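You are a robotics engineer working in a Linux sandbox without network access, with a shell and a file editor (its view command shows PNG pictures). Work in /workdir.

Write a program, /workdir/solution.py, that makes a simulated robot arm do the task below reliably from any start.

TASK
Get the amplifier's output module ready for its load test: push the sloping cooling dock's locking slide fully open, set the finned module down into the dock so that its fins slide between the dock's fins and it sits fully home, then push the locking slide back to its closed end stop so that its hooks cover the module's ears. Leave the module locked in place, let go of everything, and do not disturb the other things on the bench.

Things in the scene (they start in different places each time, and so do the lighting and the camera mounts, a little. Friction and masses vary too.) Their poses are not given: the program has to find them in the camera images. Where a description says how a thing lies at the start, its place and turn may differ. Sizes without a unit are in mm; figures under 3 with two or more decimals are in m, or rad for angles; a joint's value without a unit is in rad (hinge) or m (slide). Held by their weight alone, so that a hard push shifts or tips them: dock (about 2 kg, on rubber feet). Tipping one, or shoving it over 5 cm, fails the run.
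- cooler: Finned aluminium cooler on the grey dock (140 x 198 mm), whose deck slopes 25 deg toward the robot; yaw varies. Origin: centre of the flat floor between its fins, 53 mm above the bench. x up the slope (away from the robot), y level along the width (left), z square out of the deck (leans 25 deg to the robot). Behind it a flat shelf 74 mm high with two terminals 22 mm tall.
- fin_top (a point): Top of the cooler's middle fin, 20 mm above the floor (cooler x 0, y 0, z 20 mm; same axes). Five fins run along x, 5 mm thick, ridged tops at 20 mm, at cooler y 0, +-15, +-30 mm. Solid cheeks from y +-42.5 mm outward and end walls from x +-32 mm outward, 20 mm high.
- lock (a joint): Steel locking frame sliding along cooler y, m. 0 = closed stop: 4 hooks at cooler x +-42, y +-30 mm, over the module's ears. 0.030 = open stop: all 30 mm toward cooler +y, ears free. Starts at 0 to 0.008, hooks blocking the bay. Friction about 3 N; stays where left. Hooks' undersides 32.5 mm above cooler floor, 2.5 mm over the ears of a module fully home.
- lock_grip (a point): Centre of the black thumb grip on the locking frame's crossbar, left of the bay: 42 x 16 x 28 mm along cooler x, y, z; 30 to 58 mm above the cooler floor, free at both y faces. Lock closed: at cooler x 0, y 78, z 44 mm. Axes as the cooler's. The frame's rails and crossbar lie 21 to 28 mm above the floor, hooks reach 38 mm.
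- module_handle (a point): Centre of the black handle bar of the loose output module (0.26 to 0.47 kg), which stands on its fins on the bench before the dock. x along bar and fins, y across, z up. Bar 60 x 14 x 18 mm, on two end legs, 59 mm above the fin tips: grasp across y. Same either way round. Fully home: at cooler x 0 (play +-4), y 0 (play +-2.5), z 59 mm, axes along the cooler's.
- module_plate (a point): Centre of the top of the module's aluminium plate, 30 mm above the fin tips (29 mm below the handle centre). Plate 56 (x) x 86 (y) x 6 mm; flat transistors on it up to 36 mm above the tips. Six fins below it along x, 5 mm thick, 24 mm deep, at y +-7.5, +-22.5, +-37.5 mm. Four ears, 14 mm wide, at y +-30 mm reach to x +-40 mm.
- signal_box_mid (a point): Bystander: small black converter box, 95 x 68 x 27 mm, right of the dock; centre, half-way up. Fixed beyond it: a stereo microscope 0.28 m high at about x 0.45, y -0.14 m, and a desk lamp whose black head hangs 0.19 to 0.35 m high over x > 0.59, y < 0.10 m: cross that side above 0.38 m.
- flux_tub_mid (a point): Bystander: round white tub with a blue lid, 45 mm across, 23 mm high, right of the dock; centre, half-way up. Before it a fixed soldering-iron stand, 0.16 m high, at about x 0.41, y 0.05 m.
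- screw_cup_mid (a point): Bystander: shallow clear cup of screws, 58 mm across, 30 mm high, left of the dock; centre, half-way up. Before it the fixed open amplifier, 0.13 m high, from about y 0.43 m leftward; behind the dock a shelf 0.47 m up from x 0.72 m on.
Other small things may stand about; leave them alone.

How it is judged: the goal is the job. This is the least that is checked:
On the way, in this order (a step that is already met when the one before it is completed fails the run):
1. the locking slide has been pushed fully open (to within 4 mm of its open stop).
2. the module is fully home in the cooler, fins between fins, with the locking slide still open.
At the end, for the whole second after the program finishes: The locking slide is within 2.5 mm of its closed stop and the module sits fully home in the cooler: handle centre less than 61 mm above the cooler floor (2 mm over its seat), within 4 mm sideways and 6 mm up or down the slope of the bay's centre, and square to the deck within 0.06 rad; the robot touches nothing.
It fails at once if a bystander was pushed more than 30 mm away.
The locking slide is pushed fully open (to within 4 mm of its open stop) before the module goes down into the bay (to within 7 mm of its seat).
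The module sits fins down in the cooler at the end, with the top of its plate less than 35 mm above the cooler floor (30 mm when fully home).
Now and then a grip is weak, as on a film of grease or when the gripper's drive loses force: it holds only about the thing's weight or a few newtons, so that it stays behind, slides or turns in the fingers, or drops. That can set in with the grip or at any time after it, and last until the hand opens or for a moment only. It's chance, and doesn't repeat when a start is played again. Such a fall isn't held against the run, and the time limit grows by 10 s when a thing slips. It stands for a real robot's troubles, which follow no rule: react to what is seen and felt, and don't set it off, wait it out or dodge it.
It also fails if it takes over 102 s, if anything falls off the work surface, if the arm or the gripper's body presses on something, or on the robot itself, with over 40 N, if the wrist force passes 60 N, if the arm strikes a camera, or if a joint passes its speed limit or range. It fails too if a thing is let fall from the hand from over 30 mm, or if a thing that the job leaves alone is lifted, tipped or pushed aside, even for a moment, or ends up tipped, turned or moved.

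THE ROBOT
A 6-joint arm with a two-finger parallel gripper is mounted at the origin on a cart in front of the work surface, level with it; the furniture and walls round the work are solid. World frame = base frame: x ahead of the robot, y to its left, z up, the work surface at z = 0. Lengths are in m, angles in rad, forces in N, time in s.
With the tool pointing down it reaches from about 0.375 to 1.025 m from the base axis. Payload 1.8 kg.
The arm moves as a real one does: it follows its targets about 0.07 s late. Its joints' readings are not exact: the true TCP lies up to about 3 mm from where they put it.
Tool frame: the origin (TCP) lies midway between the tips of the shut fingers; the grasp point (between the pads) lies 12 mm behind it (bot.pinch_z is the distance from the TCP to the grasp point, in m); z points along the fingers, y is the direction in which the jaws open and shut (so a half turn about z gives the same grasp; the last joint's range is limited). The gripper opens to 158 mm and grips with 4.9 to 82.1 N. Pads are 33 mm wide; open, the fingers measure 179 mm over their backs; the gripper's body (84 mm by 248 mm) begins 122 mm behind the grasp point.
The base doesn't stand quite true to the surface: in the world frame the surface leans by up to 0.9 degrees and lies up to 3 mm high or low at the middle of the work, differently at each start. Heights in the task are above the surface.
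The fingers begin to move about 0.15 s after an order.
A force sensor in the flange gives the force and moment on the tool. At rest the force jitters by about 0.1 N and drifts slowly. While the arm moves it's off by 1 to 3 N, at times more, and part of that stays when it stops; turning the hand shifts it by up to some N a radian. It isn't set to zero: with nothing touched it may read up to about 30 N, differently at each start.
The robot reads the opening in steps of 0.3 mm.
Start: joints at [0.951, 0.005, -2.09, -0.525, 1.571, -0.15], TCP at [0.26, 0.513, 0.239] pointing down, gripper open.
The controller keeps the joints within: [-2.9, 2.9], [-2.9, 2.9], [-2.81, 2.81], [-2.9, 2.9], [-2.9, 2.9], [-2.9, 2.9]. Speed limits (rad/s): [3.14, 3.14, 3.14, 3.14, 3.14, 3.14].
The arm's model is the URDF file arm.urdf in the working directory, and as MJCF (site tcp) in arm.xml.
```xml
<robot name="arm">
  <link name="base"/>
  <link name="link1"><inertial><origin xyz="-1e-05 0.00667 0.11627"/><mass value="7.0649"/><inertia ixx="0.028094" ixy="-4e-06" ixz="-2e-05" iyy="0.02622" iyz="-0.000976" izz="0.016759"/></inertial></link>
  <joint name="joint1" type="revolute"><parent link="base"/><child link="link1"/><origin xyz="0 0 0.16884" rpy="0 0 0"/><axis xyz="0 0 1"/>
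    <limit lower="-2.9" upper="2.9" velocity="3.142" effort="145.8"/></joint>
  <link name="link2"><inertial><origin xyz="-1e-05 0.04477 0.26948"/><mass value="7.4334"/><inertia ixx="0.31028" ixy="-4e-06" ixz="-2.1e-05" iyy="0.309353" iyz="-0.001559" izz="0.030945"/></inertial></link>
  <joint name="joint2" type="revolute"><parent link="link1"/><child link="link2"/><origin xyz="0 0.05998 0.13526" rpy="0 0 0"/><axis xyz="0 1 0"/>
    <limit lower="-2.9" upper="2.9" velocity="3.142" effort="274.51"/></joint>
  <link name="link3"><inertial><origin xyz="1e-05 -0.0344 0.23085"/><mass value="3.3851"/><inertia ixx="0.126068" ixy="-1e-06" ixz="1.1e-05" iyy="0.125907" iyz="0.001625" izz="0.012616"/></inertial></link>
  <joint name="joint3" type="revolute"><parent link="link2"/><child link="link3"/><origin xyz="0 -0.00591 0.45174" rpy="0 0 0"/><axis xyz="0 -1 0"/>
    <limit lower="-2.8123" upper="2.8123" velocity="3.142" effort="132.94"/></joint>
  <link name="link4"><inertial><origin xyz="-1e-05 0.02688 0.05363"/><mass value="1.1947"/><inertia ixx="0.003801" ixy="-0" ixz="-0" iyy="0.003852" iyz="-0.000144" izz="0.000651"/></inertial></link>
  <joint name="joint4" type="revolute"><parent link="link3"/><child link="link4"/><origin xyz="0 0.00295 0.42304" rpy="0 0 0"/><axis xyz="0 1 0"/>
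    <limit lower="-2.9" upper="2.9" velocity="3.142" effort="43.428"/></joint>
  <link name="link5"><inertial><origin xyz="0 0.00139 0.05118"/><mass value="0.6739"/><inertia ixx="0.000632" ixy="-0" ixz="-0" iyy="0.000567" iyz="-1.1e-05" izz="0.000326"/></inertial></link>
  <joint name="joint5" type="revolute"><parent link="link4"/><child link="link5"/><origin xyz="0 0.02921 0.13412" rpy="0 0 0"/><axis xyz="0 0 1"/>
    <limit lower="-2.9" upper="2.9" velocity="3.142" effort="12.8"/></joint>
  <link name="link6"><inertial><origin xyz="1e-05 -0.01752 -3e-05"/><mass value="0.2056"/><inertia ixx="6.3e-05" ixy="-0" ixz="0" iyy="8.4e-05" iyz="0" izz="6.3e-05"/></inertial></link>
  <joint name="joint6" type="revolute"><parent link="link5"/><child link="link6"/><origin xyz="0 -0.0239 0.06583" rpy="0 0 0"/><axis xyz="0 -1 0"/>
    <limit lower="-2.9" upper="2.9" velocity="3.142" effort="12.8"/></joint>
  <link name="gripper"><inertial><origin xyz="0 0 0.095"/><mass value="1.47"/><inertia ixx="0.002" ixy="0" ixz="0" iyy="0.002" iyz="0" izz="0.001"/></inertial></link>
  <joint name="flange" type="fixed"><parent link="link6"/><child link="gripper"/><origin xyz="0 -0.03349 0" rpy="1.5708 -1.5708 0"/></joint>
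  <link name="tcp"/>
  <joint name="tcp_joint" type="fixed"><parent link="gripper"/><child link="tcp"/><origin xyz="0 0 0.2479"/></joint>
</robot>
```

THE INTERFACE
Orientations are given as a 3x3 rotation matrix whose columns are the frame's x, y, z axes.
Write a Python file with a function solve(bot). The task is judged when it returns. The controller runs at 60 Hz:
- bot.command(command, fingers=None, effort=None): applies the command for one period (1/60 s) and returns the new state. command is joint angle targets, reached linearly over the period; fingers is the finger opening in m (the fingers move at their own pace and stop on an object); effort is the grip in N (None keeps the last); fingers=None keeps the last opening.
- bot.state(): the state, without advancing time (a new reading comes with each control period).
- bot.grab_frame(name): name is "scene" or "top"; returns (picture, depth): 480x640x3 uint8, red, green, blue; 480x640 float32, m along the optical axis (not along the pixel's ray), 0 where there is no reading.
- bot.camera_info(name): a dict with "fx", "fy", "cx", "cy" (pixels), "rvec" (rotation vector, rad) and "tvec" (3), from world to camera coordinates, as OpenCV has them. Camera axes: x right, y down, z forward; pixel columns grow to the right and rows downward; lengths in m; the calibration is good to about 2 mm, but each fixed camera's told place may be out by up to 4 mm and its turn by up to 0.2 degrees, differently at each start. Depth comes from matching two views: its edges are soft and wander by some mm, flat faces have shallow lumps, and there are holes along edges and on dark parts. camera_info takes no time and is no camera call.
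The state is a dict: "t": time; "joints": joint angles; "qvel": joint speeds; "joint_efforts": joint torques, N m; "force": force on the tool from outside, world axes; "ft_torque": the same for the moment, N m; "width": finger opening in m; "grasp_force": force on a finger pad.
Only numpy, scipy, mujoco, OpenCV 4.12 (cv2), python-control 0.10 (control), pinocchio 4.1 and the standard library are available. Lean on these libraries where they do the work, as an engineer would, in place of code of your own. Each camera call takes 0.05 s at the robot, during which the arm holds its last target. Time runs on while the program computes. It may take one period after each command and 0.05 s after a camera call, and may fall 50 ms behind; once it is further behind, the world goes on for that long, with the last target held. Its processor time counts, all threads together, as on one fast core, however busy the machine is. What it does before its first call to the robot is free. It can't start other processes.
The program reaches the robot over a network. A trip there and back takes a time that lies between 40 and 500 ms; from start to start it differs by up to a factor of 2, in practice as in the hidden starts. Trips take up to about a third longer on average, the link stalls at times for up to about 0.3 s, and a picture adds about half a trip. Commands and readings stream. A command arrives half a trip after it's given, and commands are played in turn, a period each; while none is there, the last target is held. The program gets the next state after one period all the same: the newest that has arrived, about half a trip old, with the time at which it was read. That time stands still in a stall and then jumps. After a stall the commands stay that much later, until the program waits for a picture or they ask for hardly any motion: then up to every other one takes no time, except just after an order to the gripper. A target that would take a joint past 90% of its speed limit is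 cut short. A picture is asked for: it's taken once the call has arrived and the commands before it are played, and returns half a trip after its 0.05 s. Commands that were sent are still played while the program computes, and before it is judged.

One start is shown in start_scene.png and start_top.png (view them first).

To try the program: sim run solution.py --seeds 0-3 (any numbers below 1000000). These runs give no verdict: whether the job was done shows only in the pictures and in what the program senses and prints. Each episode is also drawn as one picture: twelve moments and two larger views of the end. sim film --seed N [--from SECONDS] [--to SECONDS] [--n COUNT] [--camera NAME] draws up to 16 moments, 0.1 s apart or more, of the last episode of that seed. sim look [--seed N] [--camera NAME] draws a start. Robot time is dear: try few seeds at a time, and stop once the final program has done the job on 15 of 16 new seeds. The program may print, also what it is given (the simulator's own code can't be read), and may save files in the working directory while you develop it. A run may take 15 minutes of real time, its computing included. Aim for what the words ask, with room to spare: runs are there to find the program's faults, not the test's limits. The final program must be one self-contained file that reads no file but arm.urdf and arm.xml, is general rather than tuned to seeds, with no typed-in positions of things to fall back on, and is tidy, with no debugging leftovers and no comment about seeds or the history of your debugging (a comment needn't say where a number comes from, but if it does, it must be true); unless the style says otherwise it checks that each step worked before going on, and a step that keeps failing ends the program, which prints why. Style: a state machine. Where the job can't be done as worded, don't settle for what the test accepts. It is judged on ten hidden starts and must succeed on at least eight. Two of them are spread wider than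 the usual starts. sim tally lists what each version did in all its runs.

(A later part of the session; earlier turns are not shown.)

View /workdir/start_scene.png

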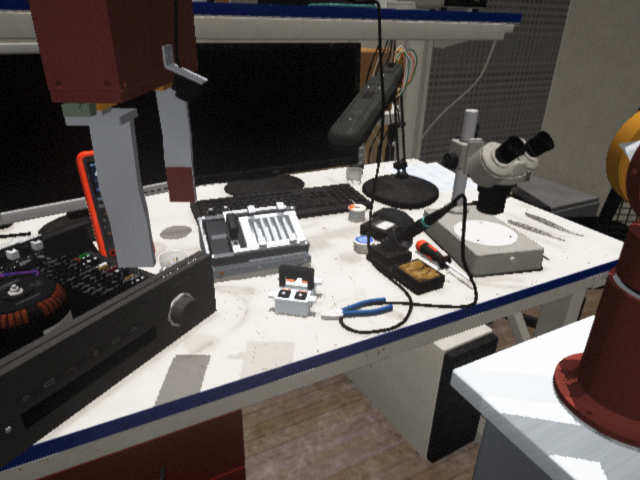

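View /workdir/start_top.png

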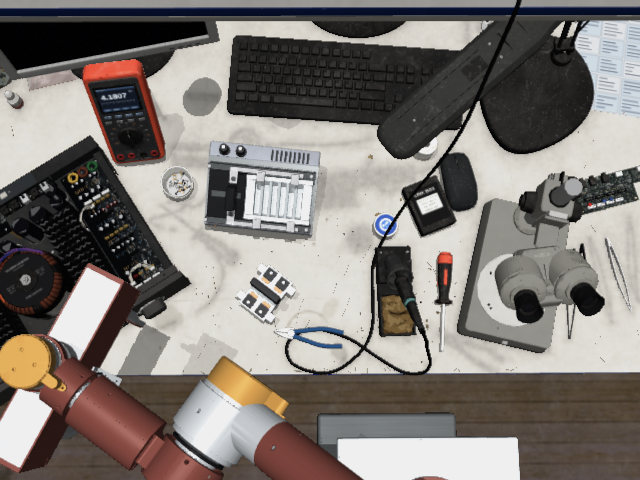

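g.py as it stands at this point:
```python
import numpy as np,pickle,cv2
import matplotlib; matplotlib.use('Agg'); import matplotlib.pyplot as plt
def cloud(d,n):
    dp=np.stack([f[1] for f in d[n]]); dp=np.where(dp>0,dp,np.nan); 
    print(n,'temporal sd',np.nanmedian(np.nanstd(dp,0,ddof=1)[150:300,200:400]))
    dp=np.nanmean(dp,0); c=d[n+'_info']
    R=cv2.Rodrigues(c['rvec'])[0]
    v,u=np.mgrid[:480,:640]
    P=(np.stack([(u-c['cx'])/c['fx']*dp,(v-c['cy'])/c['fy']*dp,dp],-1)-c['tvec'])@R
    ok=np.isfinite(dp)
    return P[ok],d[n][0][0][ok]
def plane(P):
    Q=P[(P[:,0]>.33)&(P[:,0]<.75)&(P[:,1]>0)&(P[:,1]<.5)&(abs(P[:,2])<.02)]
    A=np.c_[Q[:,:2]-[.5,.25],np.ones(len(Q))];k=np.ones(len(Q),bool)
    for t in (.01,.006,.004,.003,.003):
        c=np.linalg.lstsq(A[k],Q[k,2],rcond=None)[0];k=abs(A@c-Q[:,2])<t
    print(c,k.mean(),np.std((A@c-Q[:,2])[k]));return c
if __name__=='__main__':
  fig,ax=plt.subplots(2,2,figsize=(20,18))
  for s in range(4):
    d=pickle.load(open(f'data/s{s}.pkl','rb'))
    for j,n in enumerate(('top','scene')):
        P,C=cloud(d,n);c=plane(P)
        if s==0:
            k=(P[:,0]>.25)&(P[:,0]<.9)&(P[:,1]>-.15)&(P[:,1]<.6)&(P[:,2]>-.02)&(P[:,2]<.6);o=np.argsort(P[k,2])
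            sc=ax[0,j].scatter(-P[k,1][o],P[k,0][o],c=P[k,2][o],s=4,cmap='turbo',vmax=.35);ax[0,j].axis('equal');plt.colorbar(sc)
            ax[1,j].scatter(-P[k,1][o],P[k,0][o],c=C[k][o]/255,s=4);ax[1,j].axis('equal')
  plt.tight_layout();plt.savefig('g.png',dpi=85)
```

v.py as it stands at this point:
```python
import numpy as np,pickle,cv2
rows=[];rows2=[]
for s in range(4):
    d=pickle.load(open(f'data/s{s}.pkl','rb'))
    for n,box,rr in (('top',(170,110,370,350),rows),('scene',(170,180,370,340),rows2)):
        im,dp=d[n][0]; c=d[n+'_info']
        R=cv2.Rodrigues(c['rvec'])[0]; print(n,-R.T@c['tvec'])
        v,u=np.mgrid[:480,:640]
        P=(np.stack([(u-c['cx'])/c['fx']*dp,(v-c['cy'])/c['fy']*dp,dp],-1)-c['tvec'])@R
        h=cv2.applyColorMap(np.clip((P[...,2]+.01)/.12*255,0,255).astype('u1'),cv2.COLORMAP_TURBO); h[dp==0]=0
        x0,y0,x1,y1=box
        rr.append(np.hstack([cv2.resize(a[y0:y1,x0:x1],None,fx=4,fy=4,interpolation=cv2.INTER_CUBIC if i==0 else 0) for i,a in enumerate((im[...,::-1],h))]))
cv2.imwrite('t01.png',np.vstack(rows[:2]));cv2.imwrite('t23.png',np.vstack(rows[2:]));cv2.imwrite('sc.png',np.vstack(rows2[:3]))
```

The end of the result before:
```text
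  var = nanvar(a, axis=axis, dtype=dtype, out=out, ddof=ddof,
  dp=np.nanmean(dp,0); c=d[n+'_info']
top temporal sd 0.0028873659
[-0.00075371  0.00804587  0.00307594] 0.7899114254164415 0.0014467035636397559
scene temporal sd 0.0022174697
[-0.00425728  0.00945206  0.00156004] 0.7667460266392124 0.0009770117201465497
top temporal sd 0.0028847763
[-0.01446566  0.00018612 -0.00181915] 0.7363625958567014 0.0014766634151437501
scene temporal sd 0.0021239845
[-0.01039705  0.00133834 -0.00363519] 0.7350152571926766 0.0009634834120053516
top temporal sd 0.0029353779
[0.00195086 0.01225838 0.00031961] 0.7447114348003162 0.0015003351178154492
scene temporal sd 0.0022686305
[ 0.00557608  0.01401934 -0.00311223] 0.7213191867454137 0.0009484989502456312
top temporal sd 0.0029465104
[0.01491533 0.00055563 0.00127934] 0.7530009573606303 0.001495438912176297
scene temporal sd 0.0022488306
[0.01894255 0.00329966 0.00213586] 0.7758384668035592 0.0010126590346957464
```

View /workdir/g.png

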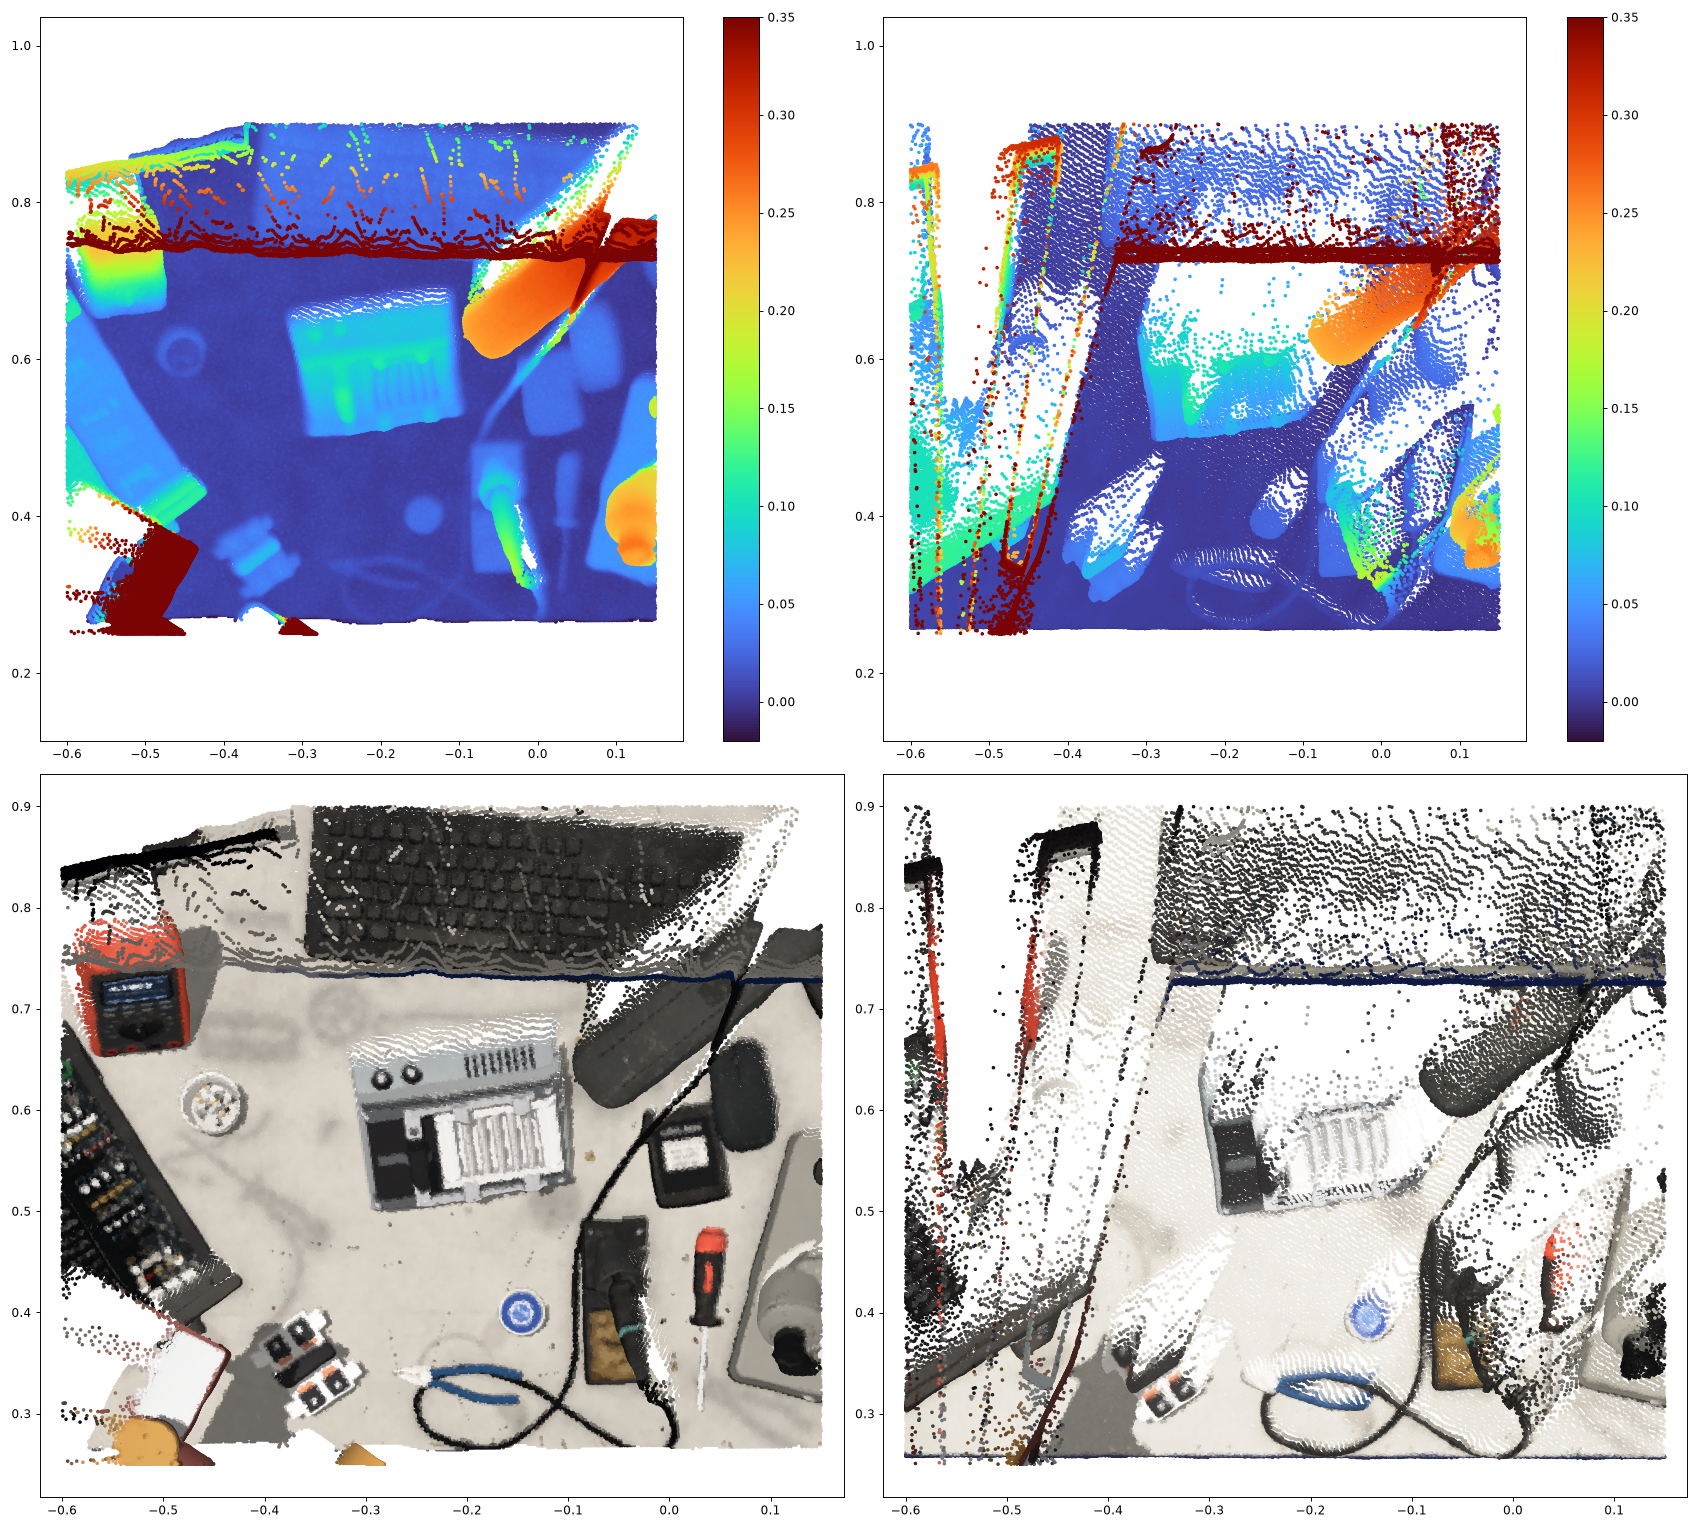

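```bash
cd /workdir; cat > g2.py <<'E'
from g import *
from scipy.spatial.transform import Rotation as Ro
fig,ax=plt.subplots(3,2,figsize=(20,21))
d=pickle.load(open('data/s0.pkl','rb'))
for j,n in enumerate(('top','scene')):
    P,C=cloud(d,n);c=plane(P)
    P[:,2]-=np.c_[P[:,:2]-[.5,.25],np.ones(len(P))]@c
    Rz=Ro.from_euler('z',8,degrees=True).as_matrix()
    L=(P-[.569,.166,0])@Rz
    Q=(L-[0,0,.053])@Ro.from_euler('y',-25,degrees=True).as_matrix()
    k=(abs(L[:,0]-.02)<.11)&(abs(L[:,1]-.04)<.13)&(L[:,2]<.15)
    Q=Q[k]*1e3;L=L[k]*1e3;C=C[k]
    sc=ax[0,j].scatter(-Q[:,1],Q[:,0],c=Q[:,2],s=60,cmap='turbo',vmin=-10,vmax=60,marker='s');plt.colorbar(sc)
    ax[1,j].scatter(-Q[:,1],Q[:,0],c=C/255,s=60,marker='s')
    kk=(L[:,1]>-50)&(L[:,1]<125)
    ax[2,j].scatter(L[kk,0],L[kk,2],c=L[kk,1],s=4,cmap='turbo')
for a in ax.flat:a.axis('equal');a.grid();a.locator_params(nbins=20)
plt.tight_layout();plt.savefig('g.png',dpi=85)
E
python g2.py >/dev/null 2>&1
```

View /workdir/g.png

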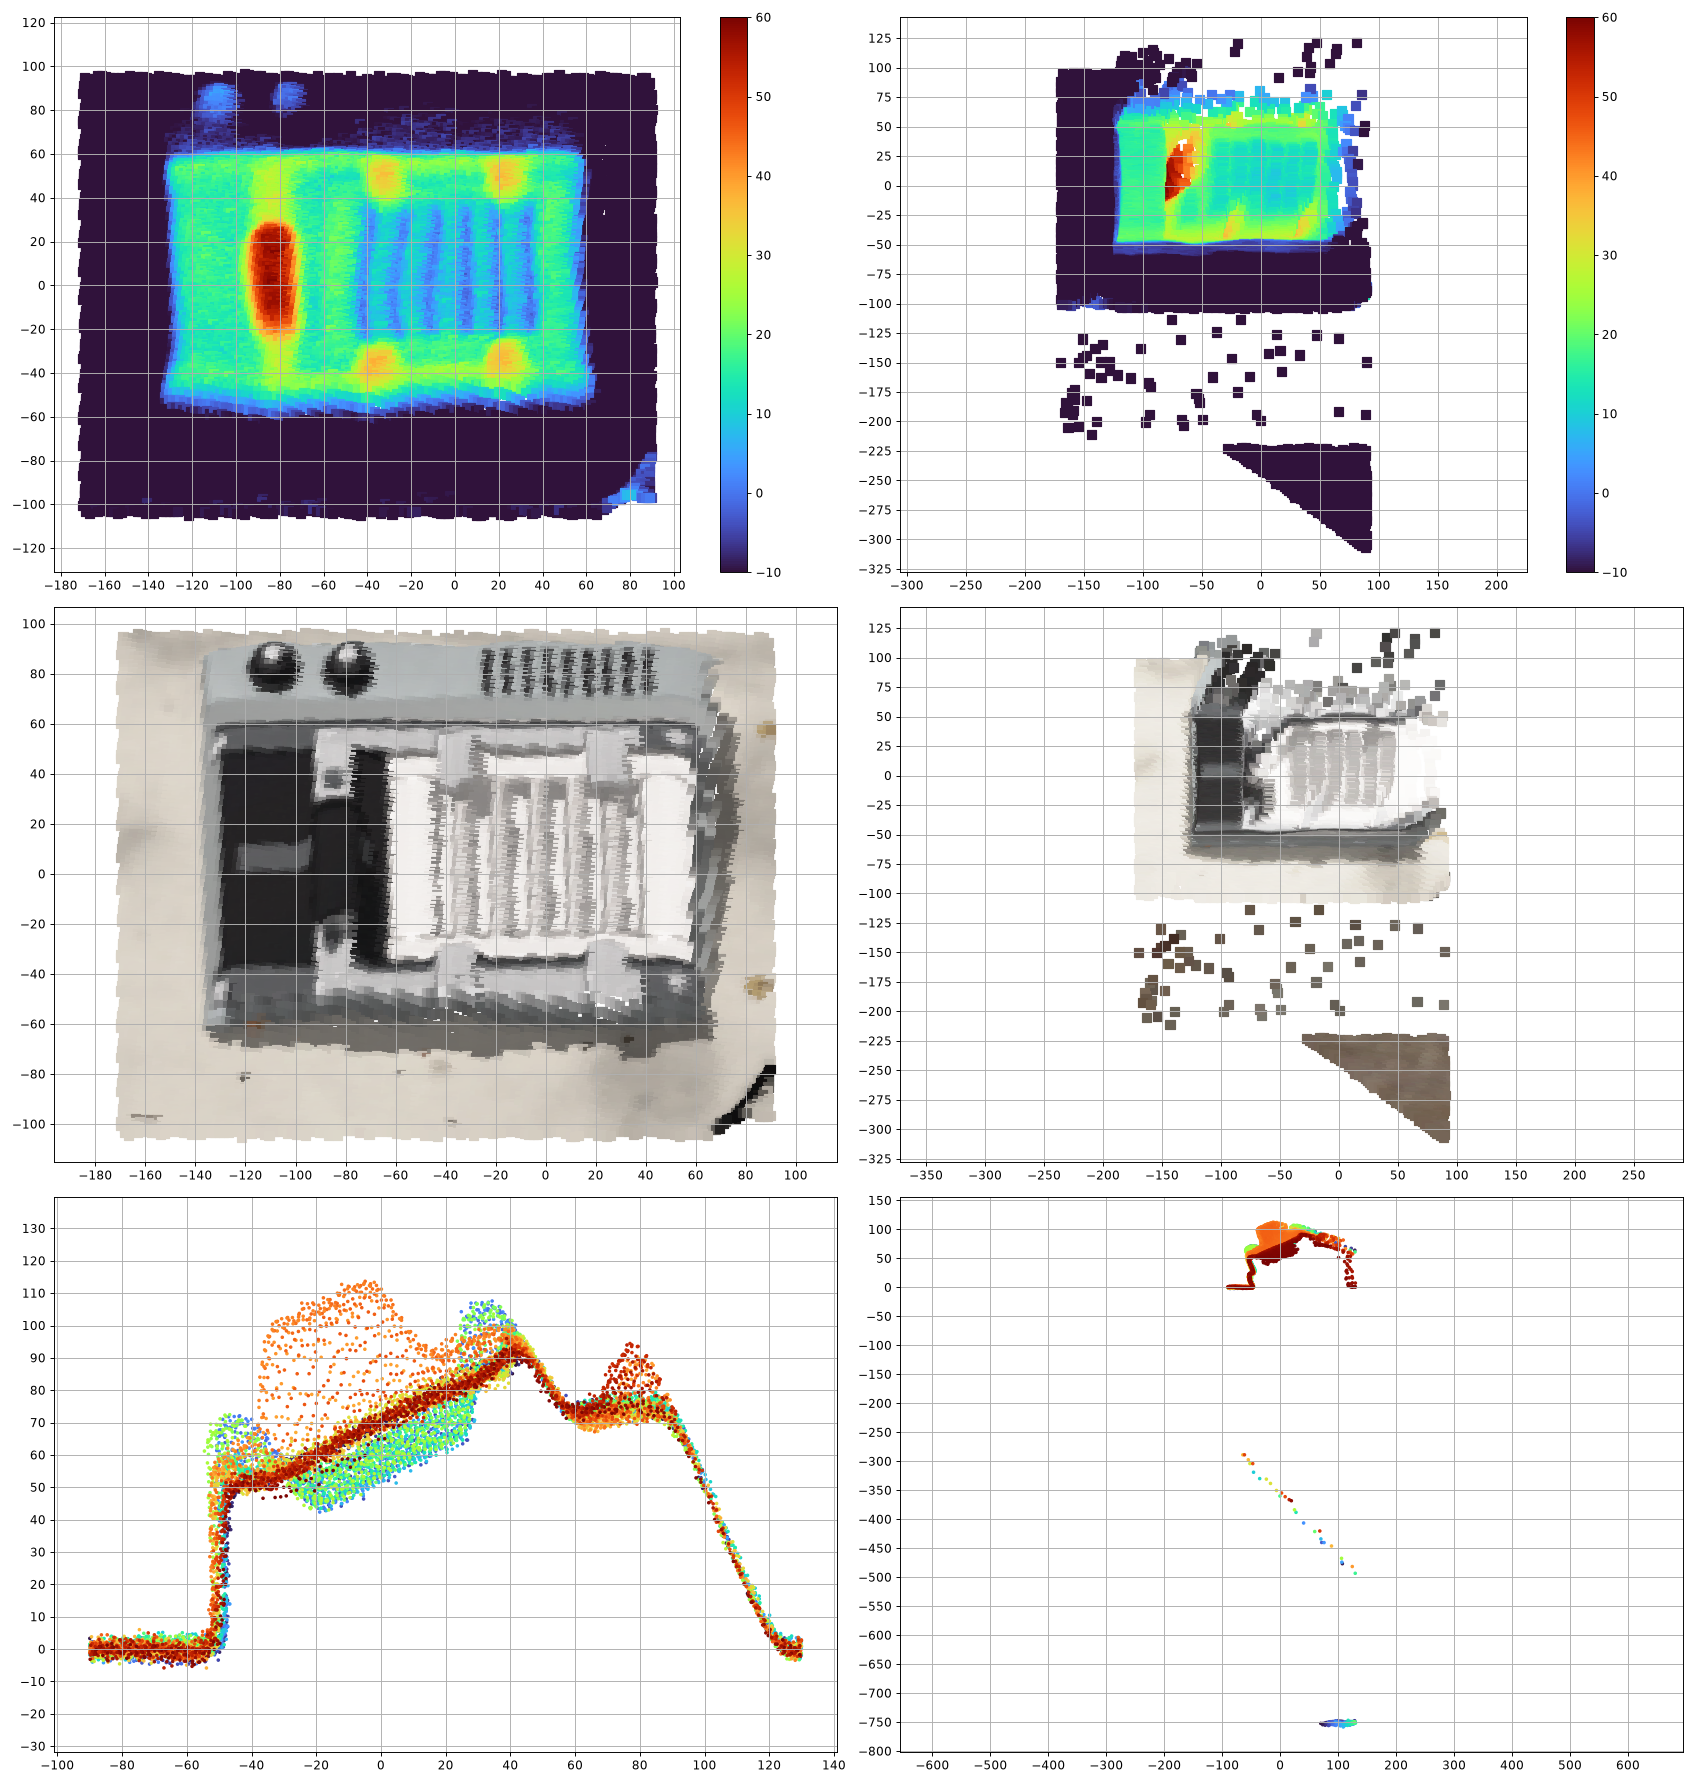

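```bash
cd /workdir; cat > g3.py <<'E'
import numpy as np,pickle,cv2,time
from scipy.spatial.transform import Rotation as Ro
from scipy.optimize import least_squares
from g import cloud,plane,plt
def T(p=(0,0,0),r=(0,0,0)):
    M=np.eye(4);M[:3,:3]=Ro.from_rotvec(r).as_matrix();M[:3,3]=p;return M
COR=np.array([[i,j,k] for i in (0,1) for j in (2,3) for k in (4,5)])
class V:
    def __init__(s,d,n):
        dp=np.stack([f[1] for f in d[n]]); s.depth=dp.sum(0)/np.maximum((dp>0).sum(0),1); c=s.c=d[n+'_info']
        s.cam=T(c['tvec'],c['rvec']); v,u=np.mgrid[:480,:640]
        s.rays=np.stack([(u-c['cx'])/c['fx'],(v-c['cy'])/c['fy'],np.ones(u.shape)],-1)
        a,b,h=plane(cloud(d,n)[0]); s.bench=T((0,0,h-.5*a-.25*b),(b,-a,0)); s.B=s.cam@s.bench
        s.floor=(s.B[:3,2]@s.B[:3,3])/(s.rays@s.B[:3,2]); s.rgb=d[n][0][0]
    def render(s,parts,win,sig):
        u0,v0,u1,v1=win; D=s.floor[v0:v1,u0:u1].copy();c=s.c
        for M,boxes in parts:
            M=s.B@M; o=-M[:3,:3].T@M[:3,3]; inv=1/(s.rays[v0:v1,u0:u1]@M[:3,:3]).transpose(2,0,1)
            for b in np.array(boxes)*1e-3:
                X=b[COR]@M[:3,:3].T+M[:3,3]; uv=X[:,:2]/X[:,2:]*c['fx']+[c['cx']-u0,c['cy']-v0]
                a=np.maximum(uv.min(0),0).astype(int);e=np.maximum(uv.max(0)+1,0).astype(int)
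                w=np.s_[a[1]:e[1],a[0]:e[0]];I=inv[:,w[0],w[1]]
                t0=(b[::2]-o)[:,None,None]*I;t1=(b[1::2]-o)[:,None,None]*I
                n=np.minimum(t0,t1).max(0);f=np.maximum(t0,t1).min(0)
                D[w]=np.where((n<f)&(n<D[w]),n,D[w])
        return cv2.GaussianBlur(D,(0,0),sig),D<s.floor[v0:v1,u0:u1]
    def win(s,p,r):
        X=s.B[:3,:3]@p+s.B[:3,3];c=s.c;u,v=X[:2]/X[2]*c['fx']+[c['cx'],c['cy']];r=r*c['fx']/X[2]
        return int(u-r),int(v-r),int(u+r),int(v+r)
G0=dict(dx=55,yr=-63,yl=128,zl=16,ch=60,zw=19,ri=44,ro=52,ry=-38,hi=34,ho=50,hw=8,bf=-56,bb=84,br=-67,bl=131,sx=42,tx=72,ty=76,ty2=106,tr=8,zf=19,cb=8,fz=25,dz=-12,sig=15)
def dock(M,lock,g):
    g=type('g',(),g);C=M@T((0,0,.053),(0,-np.radians(25),0))
    deck=[(-g.dx,g.dx,g.yr,g.yl,-30,0),(-g.dx,g.dx,g.yr,-42.5,0,20),(-g.dx,g.dx,42.5,g.ch,0,20),(-g.dx,g.dx,g.ch,g.yl,0,g.zl),(32,g.dx,g.yr,g.yl,0,g.zw),(-g.dx,-32,g.yr,g.yl,0,g.zw)]+[(-32,32,y-2.5,y+2.5,0,g.zf) for y in (-30,-15,0,15,30)]
    fr=[(-21,21,70,86,28,58),(-g.ro,g.ro,78-g.cb,78+g.cb,21,28),(g.ri,g.ro,g.ry,80,21,28),(-g.ro,-g.ri,g.ry,80,21,28)]+[(a,b,y-g.hw,y+g.hw,28,38) for y in(-30,30) for a,b in((g.hi,g.ho),(-g.ho,-g.hi))]
    base=[(g.bf,g.bb,g.br,g.bl,0,g.fz),(g.sx,g.bb,g.br,g.bl,0,74),(0,g.bb,g.br,g.bl,0,50)]+[(g.tx-g.tr,g.tx+g.tr,y-g.tr,y+g.tr,74,96) for y in(g.ty,g.ty2)]
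    return [(C,deck),(C@T((0,lock,0)),fr),(M,base)]
def jac(f,h):
    return lambda x:np.stack([(f(x+e)-f(x-e))/(2*h) for e in np.eye(len(x))*h],1)
if __name__=='__main__':
  init=[(.575,.169,8),(.555,.275,8),(.58,.29,-5),(.575,.2,0)]
  views=[]
  for s in range(4):
    d=pickle.load(open(f'data/s{s}.pkl','rb'));vs=[V(d,n) for n in('top','scene')]
    v=vs[0];P=(v.rays*v.depth[...,None]-v.B[:3,3])@v.B[:3,:3]
    k=(P[...,2]>.103)&(P[...,2]<.12)&(P[...,0]>.47)&(P[...,0]<.64)&(P[...,1]>.15)&(P[...,1]<.42)
    p=np.median(P[k],0)+[.012,-.08,0];x=np.array([p[0]*1e3,p[1]*1e3,0,4.])
    for v in vs:
        v.w=v.win(np.array([p[0],p[1]+.03,.05]),.15);v.x=x;views.append(v)
  def res(v,x,g,show=False):
    u0,v0,u1,v1=v.w;m=v.depth[v0:v1,u0:u1]
    D,sil=v.render(dock(T((x[0]*1e-3,x[1]*1e-3,0),(0,0,x[2]/100)),x[3]*1e-3,g),v.w,g['sig']/10)
    r=np.where(m>0,m-D,0)*1e3
    return r if show else r.ravel()
  g=dict(G0)
  for it in range(3):
    for i,v in enumerate(views):
        if it==0 and i%2: v.x=views[i-1].x
        f=lambda x:res(v,x,g);t=time.time()
        v.x=least_squares(f,v.x,jac(f,1.5),loss='cauchy',f_scale=4,max_nfev=25,xtol=1e-5).x;print(i//2,v.x.round(1),round(time.time()-t,2))
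    f=lambda y:np.concatenate([res(v,v.x,dict(zip(g,y))) for v in views])
    if it<2:g=dict(zip(g,least_squares(f,list(g.values()),jac(f,1.5),loss='cauchy',f_scale=4,max_nfev=8).x));print({k:round(float(a),1) for k,a in g.items()})
  fig,ax=plt.subplots(3,3,figsize=(18,18))
  for v,a in zip(views,ax.flat):a.imshow(res(v,v.x,g,1),vmin=-15,vmax=15,cmap='RdBu')
  plt.tight_layout();plt.savefig('g.png',dpi=85)
E
OMP_NUM_THREADS=1 python g3.py 2>&1 | grep -v -e temporal -e Warn -e nan
```

View /workdir/g.png

```text
[-0.00075371  0.00804587  0.00307594] 0.7899114254164415 0.0014467035636397559
[-0.00425728  0.00945206  0.00156004] 0.7667460266392124 0.0009770117201465497
[-0.01446566  0.00018612 -0.00181915] 0.7363625958567014 0.0014766634151437501
[-0.01039705  0.00133834 -0.00363519] 0.7350152571926766 0.0009634834120053516
[0.00195086 0.01225838 0.00031961] 0.7447114348003162 0.0015003351178154492
[ 0.00557608  0.01401934 -0.00311223] 0.7213191867454137 0.0009484989502456312
[0.01491533 0.00055563 0.00127934] 0.7530009573606303 0.001495438912176297
[0.01894255 0.00329966 0.00213586] 0.7758384668035592 0.0010126590346957464
0 [575.8 171.   15.4   1.9] 0.46
0 [573.7 167.7  15.9   2. ] 0.26
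1 [596.1 262.1  13.3   2.7] 0.51
1 [604.1 256.6  14.    2.7] 0.5
2 [ 6.190e+02  2.888e+02 -5.000e-01  6.800e+00] 0.22
2 [ 6.150e+02  2.908e+02 -1.000e-01  7.000e+00] 0.24
3 [ 6.198e+02  2.795e+02 -4.000e-01  6.000e-01] 0.16
3 [ 6.194e+02  2.859e+02 -6.000e-01  2.000e-01] 0.58
{'dx': 54.0, 'yr': -61.3, 'yl': 125.3, 'zl': 16.8, 'ch': 56.4, 'zw': 19.0, 'ri': 46.2, 'ro': 53.5, 'ry': -48.0, 'hi': 34.1, 'ho': 52.6, 'hw': 7.3, 'bf': -55.4, 'bb': 86.5, 'br': -65.9, 'bl': 131.2, 'sx': 40.4, 'tx': 71.7, 'ty': 74.2, 'ty2': 104.3, 'tr': 6.7, 'zf': 19.9, 'cb': 7.0, 'fz': 26.0, 'dz': 5218.9, 'sig': 16.0}
0 [575.8 170.9  15.3   2.1] 0.21
0 [572.7 167.5  15.3   1.8] 0.3
1 [595.2 261.9  12.9   2.7] 0.28
1 [603.7 256.7  14.    2.7] 0.19
2 [618.7 289.   -1.    6.4] 0.3
2 [ 6.145e+02  2.911e+02 -4.000e-01  6.800e+00] 0.13
3 [ 6.192e+02  2.793e+02 -2.000e-01  7.000e-01] 0.53
3 [ 6.189e+02  2.861e+02 -7.000e-01  1.000e-01] 0.23
{'dx': 54.0, 'yr': -61.3, 'yl': 125.3, 'zl': 16.8, 'ch': 56.4, 'zw': 19.0, 'ri': 46.2, 'ro': 53.5, 'ry': -48.0, 'hi': 34.1, 'ho': 52.6, 'hw': 7.3, 'bf': -55.4, 'bb': 86.5, 'br': -65.9, 'bl': 131.2, 'sx': 40.4, 'tx': 71.7, 'ty': 74.2, 'ty2': 104.3, 'tr': 6.7, 'zf': 19.9, 'cb': 7.0, 'fz': 26.0, 'dz': 5218.9, 'sig': 16.0}
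0 [575.8 170.9  15.3   2.1] 0.08
0 [572.7 167.5  15.3   1.8] 0.08
1 [595.2 261.9  12.9   2.7] 0.08
1 [603.6 256.7  14.    2.7] 0.18
2 [618.7 289.   -1.    6.4] 0.06
2 [ 6.145e+02  2.911e+02 -4.000e-01  6.800e+00] 0.08
3 [ 6.192e+02  2.793e+02 -2.000e-01  7.000e-01] 0.07
3 [ 6.189e+02  2.861e+02 -7.000e-01  1.000e-01] 0.07
```

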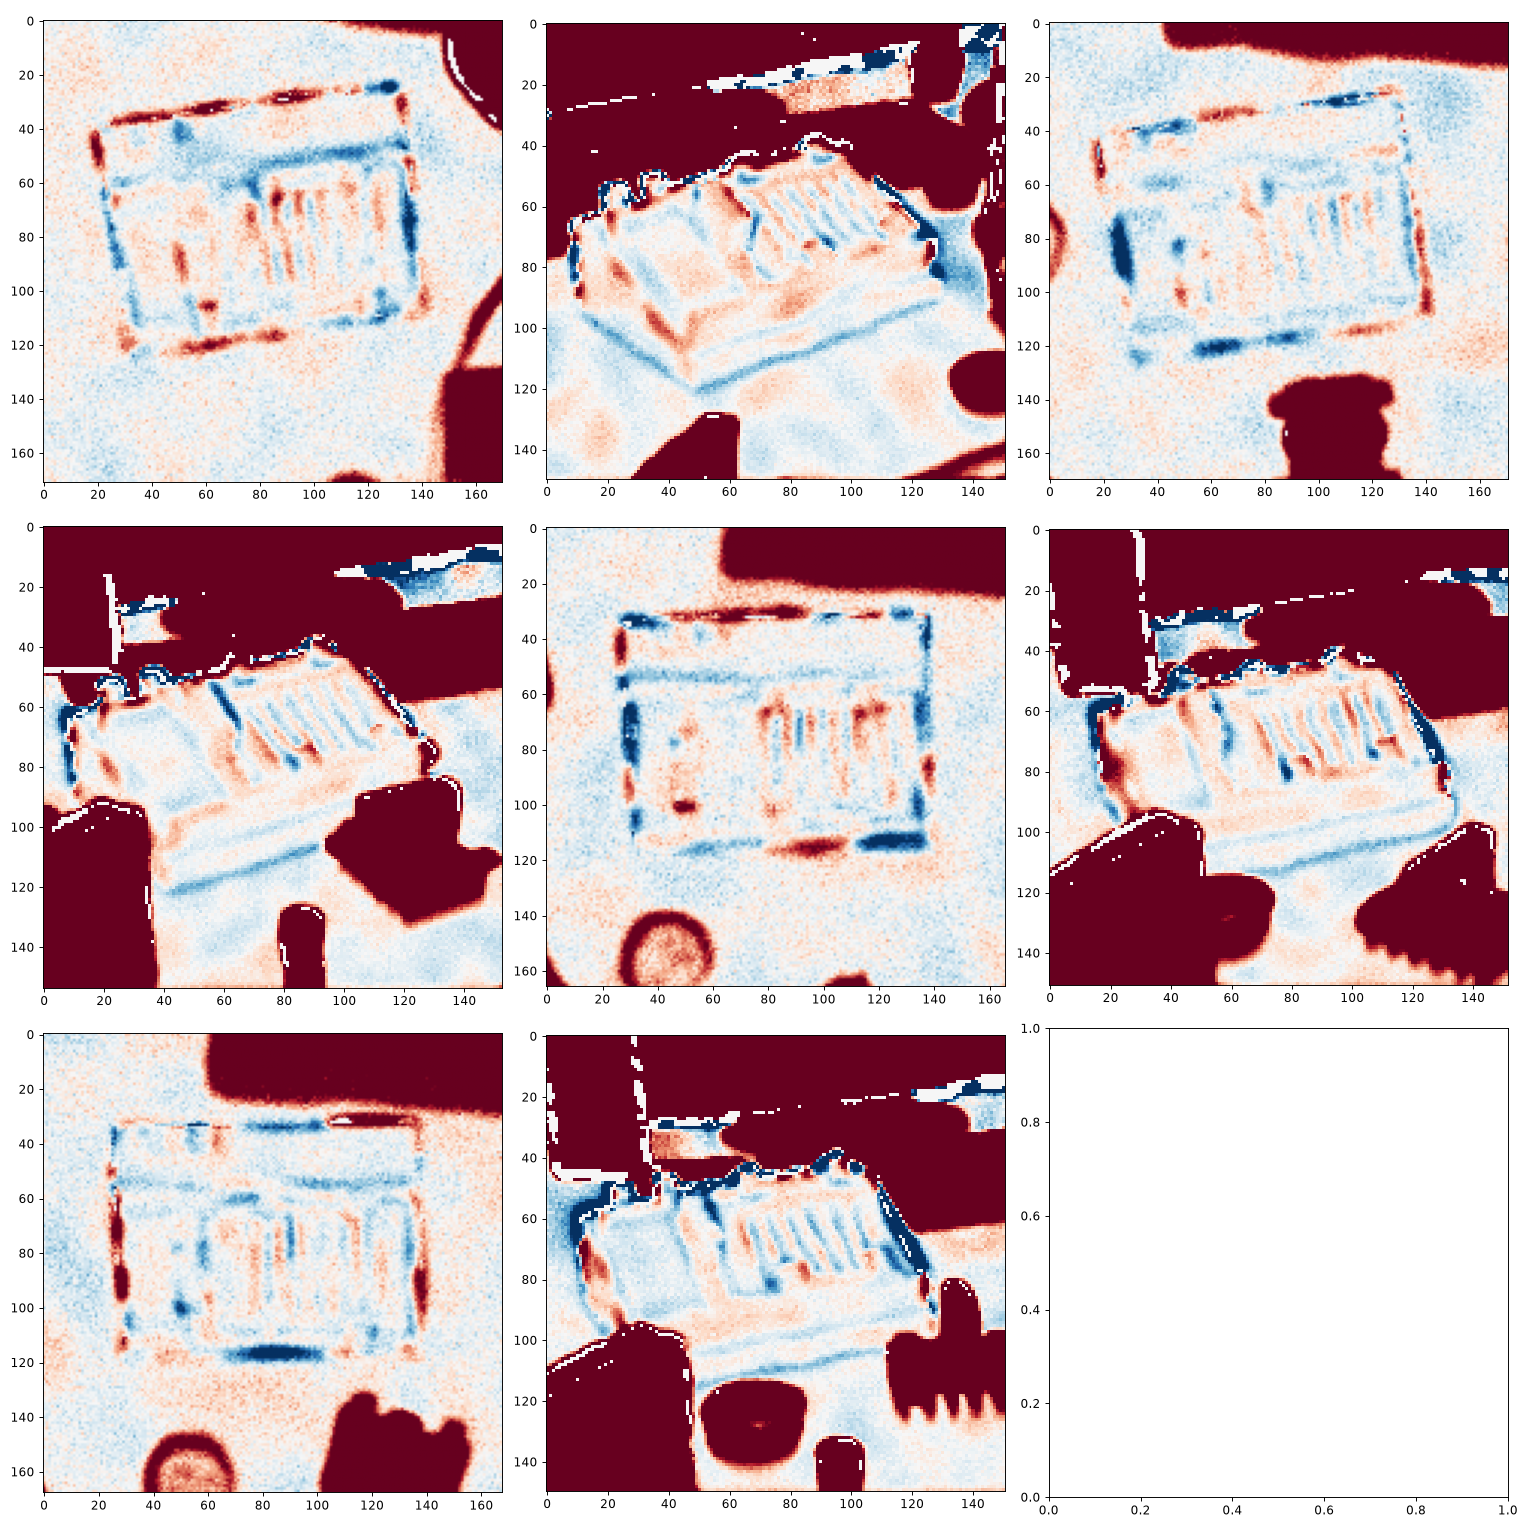

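```bash
cd /workdir; cat > core.py <<'E'
import cv2
import mujoco
import numpy as np
from scipy.optimize import least_squares
from scipy.spatial.transform import Rotation

MM = 1e-3
DT = 1 / 60

def pose(xyz=(0, 0, 0), rotvec=(0, 0, 0)):
    frame = np.eye(4)
    frame[:3, :3] = cv2.Rodrigues(np.asarray(rotvec, float))[0]
    frame[:3, 3] = xyz
    return frame
inv = np.linalg.inv
def apply(frame, points):
    return points @ frame[:3, :3].T + frame[:3, 3]
def rotvec_between(a, b):
    return Rotation.from_matrix(b[:3, :3] @ a[:3, :3].T).as_rotvec()
def boxes(*rows):
    return np.array(rows, float).reshape(-1, 3, 2) * MM

COOLER_IN_DOCK = pose((0, 0, 53 * MM), (0, -np.radians(25), 0))
HOUSING = boxes((-55, 86, -66, 131, 0, 26), (0, 86, -66, 131, 0, 50), (40, 86, -66, 131, 0, 74),
                (65, 79, 67, 81, 74, 96), (65, 79, 97, 111, 74, 96))
COOLER = boxes((-54, 54, -61, 125, -30, 0), (-54, 54, -61, -42.5, 0, 20), (-54, 54, 42.5, 57, 0, 20),
               (-54, 54, 57, 125, 0, 17), (32, 54, -61, 125, 0, 19), (-54, -32, -61, 125, 0, 19),
               *[(-32, 32, y - 2.5, y + 2.5, 0, 20) for y in (-30, -15, 0, 15, 30)])
SLIDE = boxes((-21, 21, 70, 86, 28, 58), (-53, 53, 71, 85, 21, 28),
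              (46, 53, -48, 80, 21, 28), (-53, -46, -48, 80, 21, 28),
              *[(x - 9, x + 9, y - 7, y + 7, 28, 38) for x in (-43, 43) for y in (-30, 30)])
MODULE = boxes((-30, 30, -7, 7, 50, 68), (-30, -20, -7, 7, 30, 50), (20, 30, -7, 7, 30, 50),
               (-28, 28, -43, 43, 24, 30), (-40, 40, 23, 37, 24, 30), (-40, 40, -37, -23, 24, 30),
               *[(x - 10, x + 10, y - 10, y + 10, 30, 35) for x in (-14, 14) for y in (-29, 29)],
               *[(-28, 28, y - 2.5, y + 2.5, 0, 24) for y in (-37.5, -22.5, -7.5, 7.5, 22.5, 37.5)])
CORNERS = np.array([(i, j, k) for i in (0, 1) for j in (0, 1) for k in (0, 1)])

def dock_parts(dock, lock):
    cooler = dock @ COOLER_IN_DOCK
    return [(dock, HOUSING), (cooler, COOLER), (cooler @ pose((0, lock, 0)), SLIDE)]
def corners(solid):
    return solid[:, np.arange(3), CORNERS]
def cast(origin, inverse_rays, box):
    a = (box[:, 0] - origin)[:, None, None] * inverse_rays
    b = (box[:, 1] - origin)[:, None, None] * inverse_rays
    near, far = np.minimum(a, b).max(0), np.maximum(a, b).min(0)
    return np.where(near < far, near, np.inf)

class Camera:
    def __init__(self, bot, name):
        self.bot, self.name = bot, name
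        info = bot.camera_info(name)
        self.focal = np.array([info["fx"], info["fy"]])
        self.centre = np.array([info["cx"], info["cy"]])
        self.view = pose(info["tvec"], info["rvec"])
        v, u = np.mgrid[:480, :640]
        self.rays = np.dstack([(np.dstack([u, v]) - self.centre) / self.focal, np.ones(u.shape)])
    def shoot(self, count=1):
        frames = np.array([self.bot.grab_frame(self.name)[1] for _ in range(count)])
        self.depth = frames.sum(0) / np.maximum((frames > 0).sum(0), 1)
    def points(self):
        seen = self.depth > 0
        return apply(inv(self.view), self.rays[seen] * self.depth[seen, None])
    def level(self):
        points = self.points()[::5]
        points = points[(np.abs(points - (0.55, 0.25, 0)) < (0.25, 0.3, 0.02)).all(1)]
        design = np.c_[points[:, :2], np.ones(len(points))]
        keep = np.ones(len(points), bool)
        for band in (10, 6, 4, 3, 3):
            plane = np.linalg.lstsq(design[keep], points[keep, 2], rcond=None)[0]
            keep = np.abs(design @ plane - points[:, 2]) < band * MM
        bench = pose((0, 0, plane[2]), (plane[1], -plane[0], 0))
        self.view = self.view @ bench
        return bench
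    def pixels(self, frame, solid):
        points = apply(self.view @ frame, corners(solid))
        return points[..., :2] / points[..., 2:] * self.focal + self.centre
    def window(self, parts, margin):
        uv = np.concatenate([self.pixels(*part).reshape(-1, 2) for part in parts])
        low = np.clip(uv.min(0) - margin, 0, (638, 478)).astype(int)
        high = np.clip(uv.max(0) + margin, low + 2, (640, 480)).astype(int)
        return np.s_[low[1]:high[1], low[0]:high[0]]
    def bench_depth(self, window):
        normal = self.view[:3, 2]
        return normal @ self.view[:3, 3] / np.minimum(self.rays[window] @ normal, -0.05)
    def render(self, parts, window, behind):
        depth = behind.copy()
        start = np.array([window[1].start, window[0].start])
        for frame, solid in parts:
            camera = inv(self.view @ frame)
            inverse_rays = np.ascontiguousarray(1 / np.moveaxis(self.rays[window] @ camera[:3, :3].T, 2, 0))
            uv = self.pixels(frame, solid) - start
            lows, highs = (np.maximum(edge, 0).astype(int) for edge in (uv.min(1), uv.max(1) + 1))
            for box, low, high in zip(solid, lows, highs):
                rows, cols = slice(low[1], high[1]), slice(low[0], high[0])
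                np.minimum(depth[rows, cols], cast(camera[:3, 3], inverse_rays[:, rows, cols], box), out=depth[rows, cols])
        return depth
    def comparer(self, parts, others):
        window = self.window(parts, 10)
        behind = self.render(others, window, self.bench_depth(window))
        outline = (self.render(parts, window, behind) < behind).astype(np.uint8)
        used = (cv2.dilate(outline, np.ones((9, 9), np.uint8)) > 0) & (self.depth[window] > 0)
        seen = self.depth[window][used]
        return lambda trial: (seen - cv2.GaussianBlur(self.render(trial, window, behind), (0, 0), 1.6)[used]) / MM

def fit(cameras, model, size, others=(), rounds=2):
    x = np.zeros(size)
    steps = 1.5 * np.eye(size)
    for _ in range(rounds):
        comparers = [camera.comparer(model(x), others) for camera in cameras]
        def errors(x):
            parts = model(x)
            return np.concatenate([compare(parts) for compare in comparers])
        def slopes(x):
            return np.stack([(errors(x + s) - errors(x - s)) / 3 for s in steps], 1)
        x = gauss_newton(errors, slopes, x)
    return x, np.mean(np.abs(errors(x)) < 8)

def gauss_newton(errors, slopes, x):
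    for _ in range(3):
        J = slopes(x)
        x0 = x
        for _ in range(3):
            r = errors(x)
            w = 1 / (1 + (r / 5) ** 2) / (1 + (np.abs(J).max(1) / 5) ** 2)
            x = x - np.linalg.solve((J.T * w) @ J + 1e-3*np.eye(len(x)), (J.T * w) @ r)
        if np.abs(x - x0).max() < 0.3: break
    return x

CELL = 4 * MM
MAP_LOW, MAP_SIZE = np.array([0.2, -0.1]), (150, 180)
def height_map(points):
    cells = np.round((points[:, :2] - MAP_LOW) / CELL).astype(int)
    keep = ((cells >= 0) & (cells < MAP_SIZE)).all(1) & (points[:, 2] < 0.16)
    heights = np.zeros(MAP_SIZE, np.float32)
    np.maximum.at(heights, tuple(cells[keep].T), points[keep, 2])
    return heights
def template(parts, radius):
    n = int(radius / CELL)
    x, y = np.mgrid[-n:n + 1, -n:n + 1] * CELL
    heights = np.zeros(x.shape)
    for frame, solid in parts:
        back = inv(frame)
        origins = apply(back, np.dstack([x, y, np.ones(x.shape)]))
        down = -back[:3, 2] + 1e-9
        for box in solid:
            a, b = (box[:, 0] - origins) / down, (box[:, 1] - origins) / down
            near, far = np.minimum(a, b).max(2), np.maximum(a, b).min(2)
            heights = np.maximum(heights, np.where(near < far, 1 - near, 0))
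    return heights.astype(np.float32)
def search(heights, parts, radius, yaws):
    shape = template(parts, radius)
    n = len(shape) // 2
    best = (np.inf, None)
    for yaw in yaws:
        turned = cv2.warpAffine(shape, cv2.getRotationMatrix2D((n, n), np.degrees(yaw), 1), shape.shape)
        mask = cv2.dilate((turned > 0.01).astype(np.float32), np.ones((5, 5), np.uint8))
        cost = cv2.matchTemplate(heights, turned, cv2.TM_SQDIFF, mask=mask) / mask.sum()
        cell = np.unravel_index(np.argmin(cost), cost.shape)
        if cost[cell] < best[0]:
            best = (cost[cell], pose((*(MAP_LOW + (np.array(cell) + n) * CELL), 0), (0, 0, yaw)))
    return best[1], np.sqrt(best[0])
def slid(frame, x):
    return frame @ pose((x[0] * MM, x[1] * MM, 0), (0, 0, x[2] / 100))

class Arm:
    def __init__(self, bot):
        self.bot = bot
        self.model = mujoco.MjModel.from_xml_path("arm.xml")
        self.data = mujoco.MjData(self.model)
        self.state = bot.state()
        self.q = np.array(self.state["joints"])
        self.target = self.fk(self.q)
    def fk(self, q):
        self.data.qpos[:] = q
        mujoco.mj_kinematics(self.model, self.data)
        frame = np.eye(4)
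        frame[:3, :3], frame[:3, 3] = self.data.site_xmat[0].reshape(3, 3), self.data.site_xpos[0]
        return frame
    def ik(self, goal, q):
        jac = np.zeros((6, 6))
        for _ in range(30):
            now = self.fk(q)
            error = np.r_[goal[:3, 3] - now[:3, 3], rotvec_between(now, goal)]
            if np.abs(error).max() < 1e-5:
                break
            mujoco.mj_comPos(self.model, self.data)
            mujoco.mj_jacSite(self.model, self.data, jac[:3], jac[3:], 0)
            step = np.linalg.solve(jac.T @ jac + 1e-5 * np.eye(6), jac.T @ error)
            q = q + step / max(1, np.abs(step).max() / 0.3)
        return q
    def step(self, goal=None, fingers=None, effort=None):
        if goal is not None:
            self.q, self.target = self.ik(goal, self.q), goal
        self.state = self.bot.command(self.q, fingers, effort)
    def wait(self, s):
        for _ in range(int(s / DT)): self.step()
    def move(self, goal, speed=0.25, spin=1.0, guard=None, linear=False):
        start = self.target
        shift, turn = goal[:3, 3] - start[:3, 3], rotvec_between(start, goal)
        n = int(max(np.linalg.norm(shift) / speed, np.linalg.norm(turn) / spin, 0.4) / DT)
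        for s in np.linspace(0, 1, n + 1)[1:]:
            if not linear: s = s ** 3 * (10 - 15 * s + 6 * s * s)
            frame = pose(rotvec=s * turn) @ start
            frame[:3, 3] = start[:3, 3] + s * shift
            self.step(frame)
            if guard and guard(): return True
E
cat > rec.py <<'E'
import pickle,os,numpy as np
class Rec:
    def __init__(s,bot): s.b=bot;s.log=[];s.frames=[];s.pinch_z=bot.pinch_z;s.extra={};s.info={}
    def state(s): return s.b.state()
    def camera_info(s,n): s.info[n]=s.b.camera_info(n);return s.info[n]
    def command(s,q,fingers=None,effort=None):
        st=s.b.command(q,fingers,effort);s.log.append((np.array(q),fingers,st));return st
    def grab_frame(s,n):
        f=s.b.grab_frame(n);s.frames.append((n,f,s.b.state(),len(s.log)));return f
    def save(s,tag):
        key='%s_%d'%(tag,int(abs(s.info['top']['tvec'][0])*1e5));print('saved',key)
        pickle.dump(dict(log=s.log,frames=s.frames,info=s.info,extra=s.extra),open('data/%s.pkl'%key,'wb'))
class Replay:
    def __init__(s,d): s.d=d;s.i={'top':0,'scene':0}
    def camera_info(s,n): return s.d[n+'_info']
    def grab_frame(s,n): s.i[n]+=1;return s.d[n][s.i[n]%4]
E
cat > t1.py <<'E'
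from core import *;from rec import *;import time
np.set_printoptions(precision=4,suppress=True)
for s in range(4):
    b=Replay(pickle.load(open(f'data/s{s}.pkl','rb')));t=time.process_time()
    cams=[Camera(b,n) for n in('top','scene')]
    for c in cams:c.shoot();c.level()
    H=height_map(cams[0].points())
    d0,e=search(H,dock_parts(np.eye(4),.004),.17,np.radians(np.arange(-45,46,3)))
    m0,e2=search(H,[(np.eye(4),MODULE)],.068,np.radians(np.arange(-90,90,6)))
    print(s,d0[:2,3],e,m0[:2,3],e2,time.process_time()-t)
    for c in cams:
        t=time.process_time()
        x,q=fit([c],lambda x:dock_parts(slid(d0,x),.004+x[3]*MM),4);d=slid(d0,x)
        y,q2=fit([c],lambda x:[(slid(m0,x),MODULE)],3,dock_parts(d,.004+x[3]*MM));m=inv(d)@slid(m0,y)
        print('  ',d[:2,3],np.arctan2(d[1,0],d[0,0]).round(3),(4+x[3]).round(1),q.round(2),'| rel',m[:2,3],np.arctan2(m[1,0],m[0,0]).round(3),q2.round(2),time.process_time()-t)
class B:
    def state(s):return dict(joints=[0.951, 0.005, -2.09, -0.525, 1.571, -0.15])
a=Arm(B());print(a.target)
for yaw in (0,np.pi):
  print(a.ik(pose((.58,.2,0))@COOLER_IN_DOCK@pose((0,0,.05),(0,0,yaw))@pose(rotvec=(np.pi,0,0)),a.q))
E
OMP_NUM_THREADS=1 python t1.py
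```

```text
0 [0.576 0.172] 0.015924757 [0.348 0.356] 0.008375569 0.816144266
   [0.5745 0.1703] 0.153 2.8 0.88 | rel [-0.1963  0.2181] -1.126 0.93 0.11881366500000001
   [0.5724 0.1679] 0.15 1.7 0.84 | rel [-0.1985  0.2189] -1.113 0.89 0.12114383299999987
1 [0.596 0.264] 0.014895645 [0.468 0.252] 0.010504731 0.7977336950000002
   [0.5954 0.2621] 0.134 2.5 0.89 | rel [-0.1293  0.0078] -1.624 0.96 0.10699416699999986
   [0.6029 0.2566] 0.133 2.7 0.73 | rel [-0.1305  0.0076] -1.658 0.88 0.10999091700000019
2 [0.62  0.292] 0.01602718 [0.424 0.288] 0.008430684 0.8405183589999998
   [0.6183 0.2892] -0.017 6.2 0.87 | rel [-0.1945 -0.006 ] -1.034 0.89 0.10598088299999997
   [0.6144 0.291 ] 0.004 7.0 0.73 | rel [-0.1938 -0.0011] -1.056 0.89 0.09770133999999997
3 [0.62 0.28] 0.01600539 [0.488 0.232] 0.011186498 0.7071678029999995
   [0.6186 0.2793] -0.006 0.9 0.88 | rel [-0.131  -0.0459] -0.321 0.89 0.1041880759999998
   [0.6188 0.2863] -0.009 -0.2 0.74 | rel [-0.1348 -0.0482] -0.349 0.8 0.10403501800000026
[[ 0.4527  0.8917  0.0003  0.2601]
 [ 0.8917 -0.4527  0.0008  0.513 ]
 [ 0.0008 -0.0001 -1.      0.239 ]
 [ 0.      0.      0.      1.    ]]
[ 0.2526  0.4651 -2.483  -1.8014  1.465   0.2298]
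[ 0.2526  0.4651 -2.483  -1.8014  1.465  -2.9118]
```

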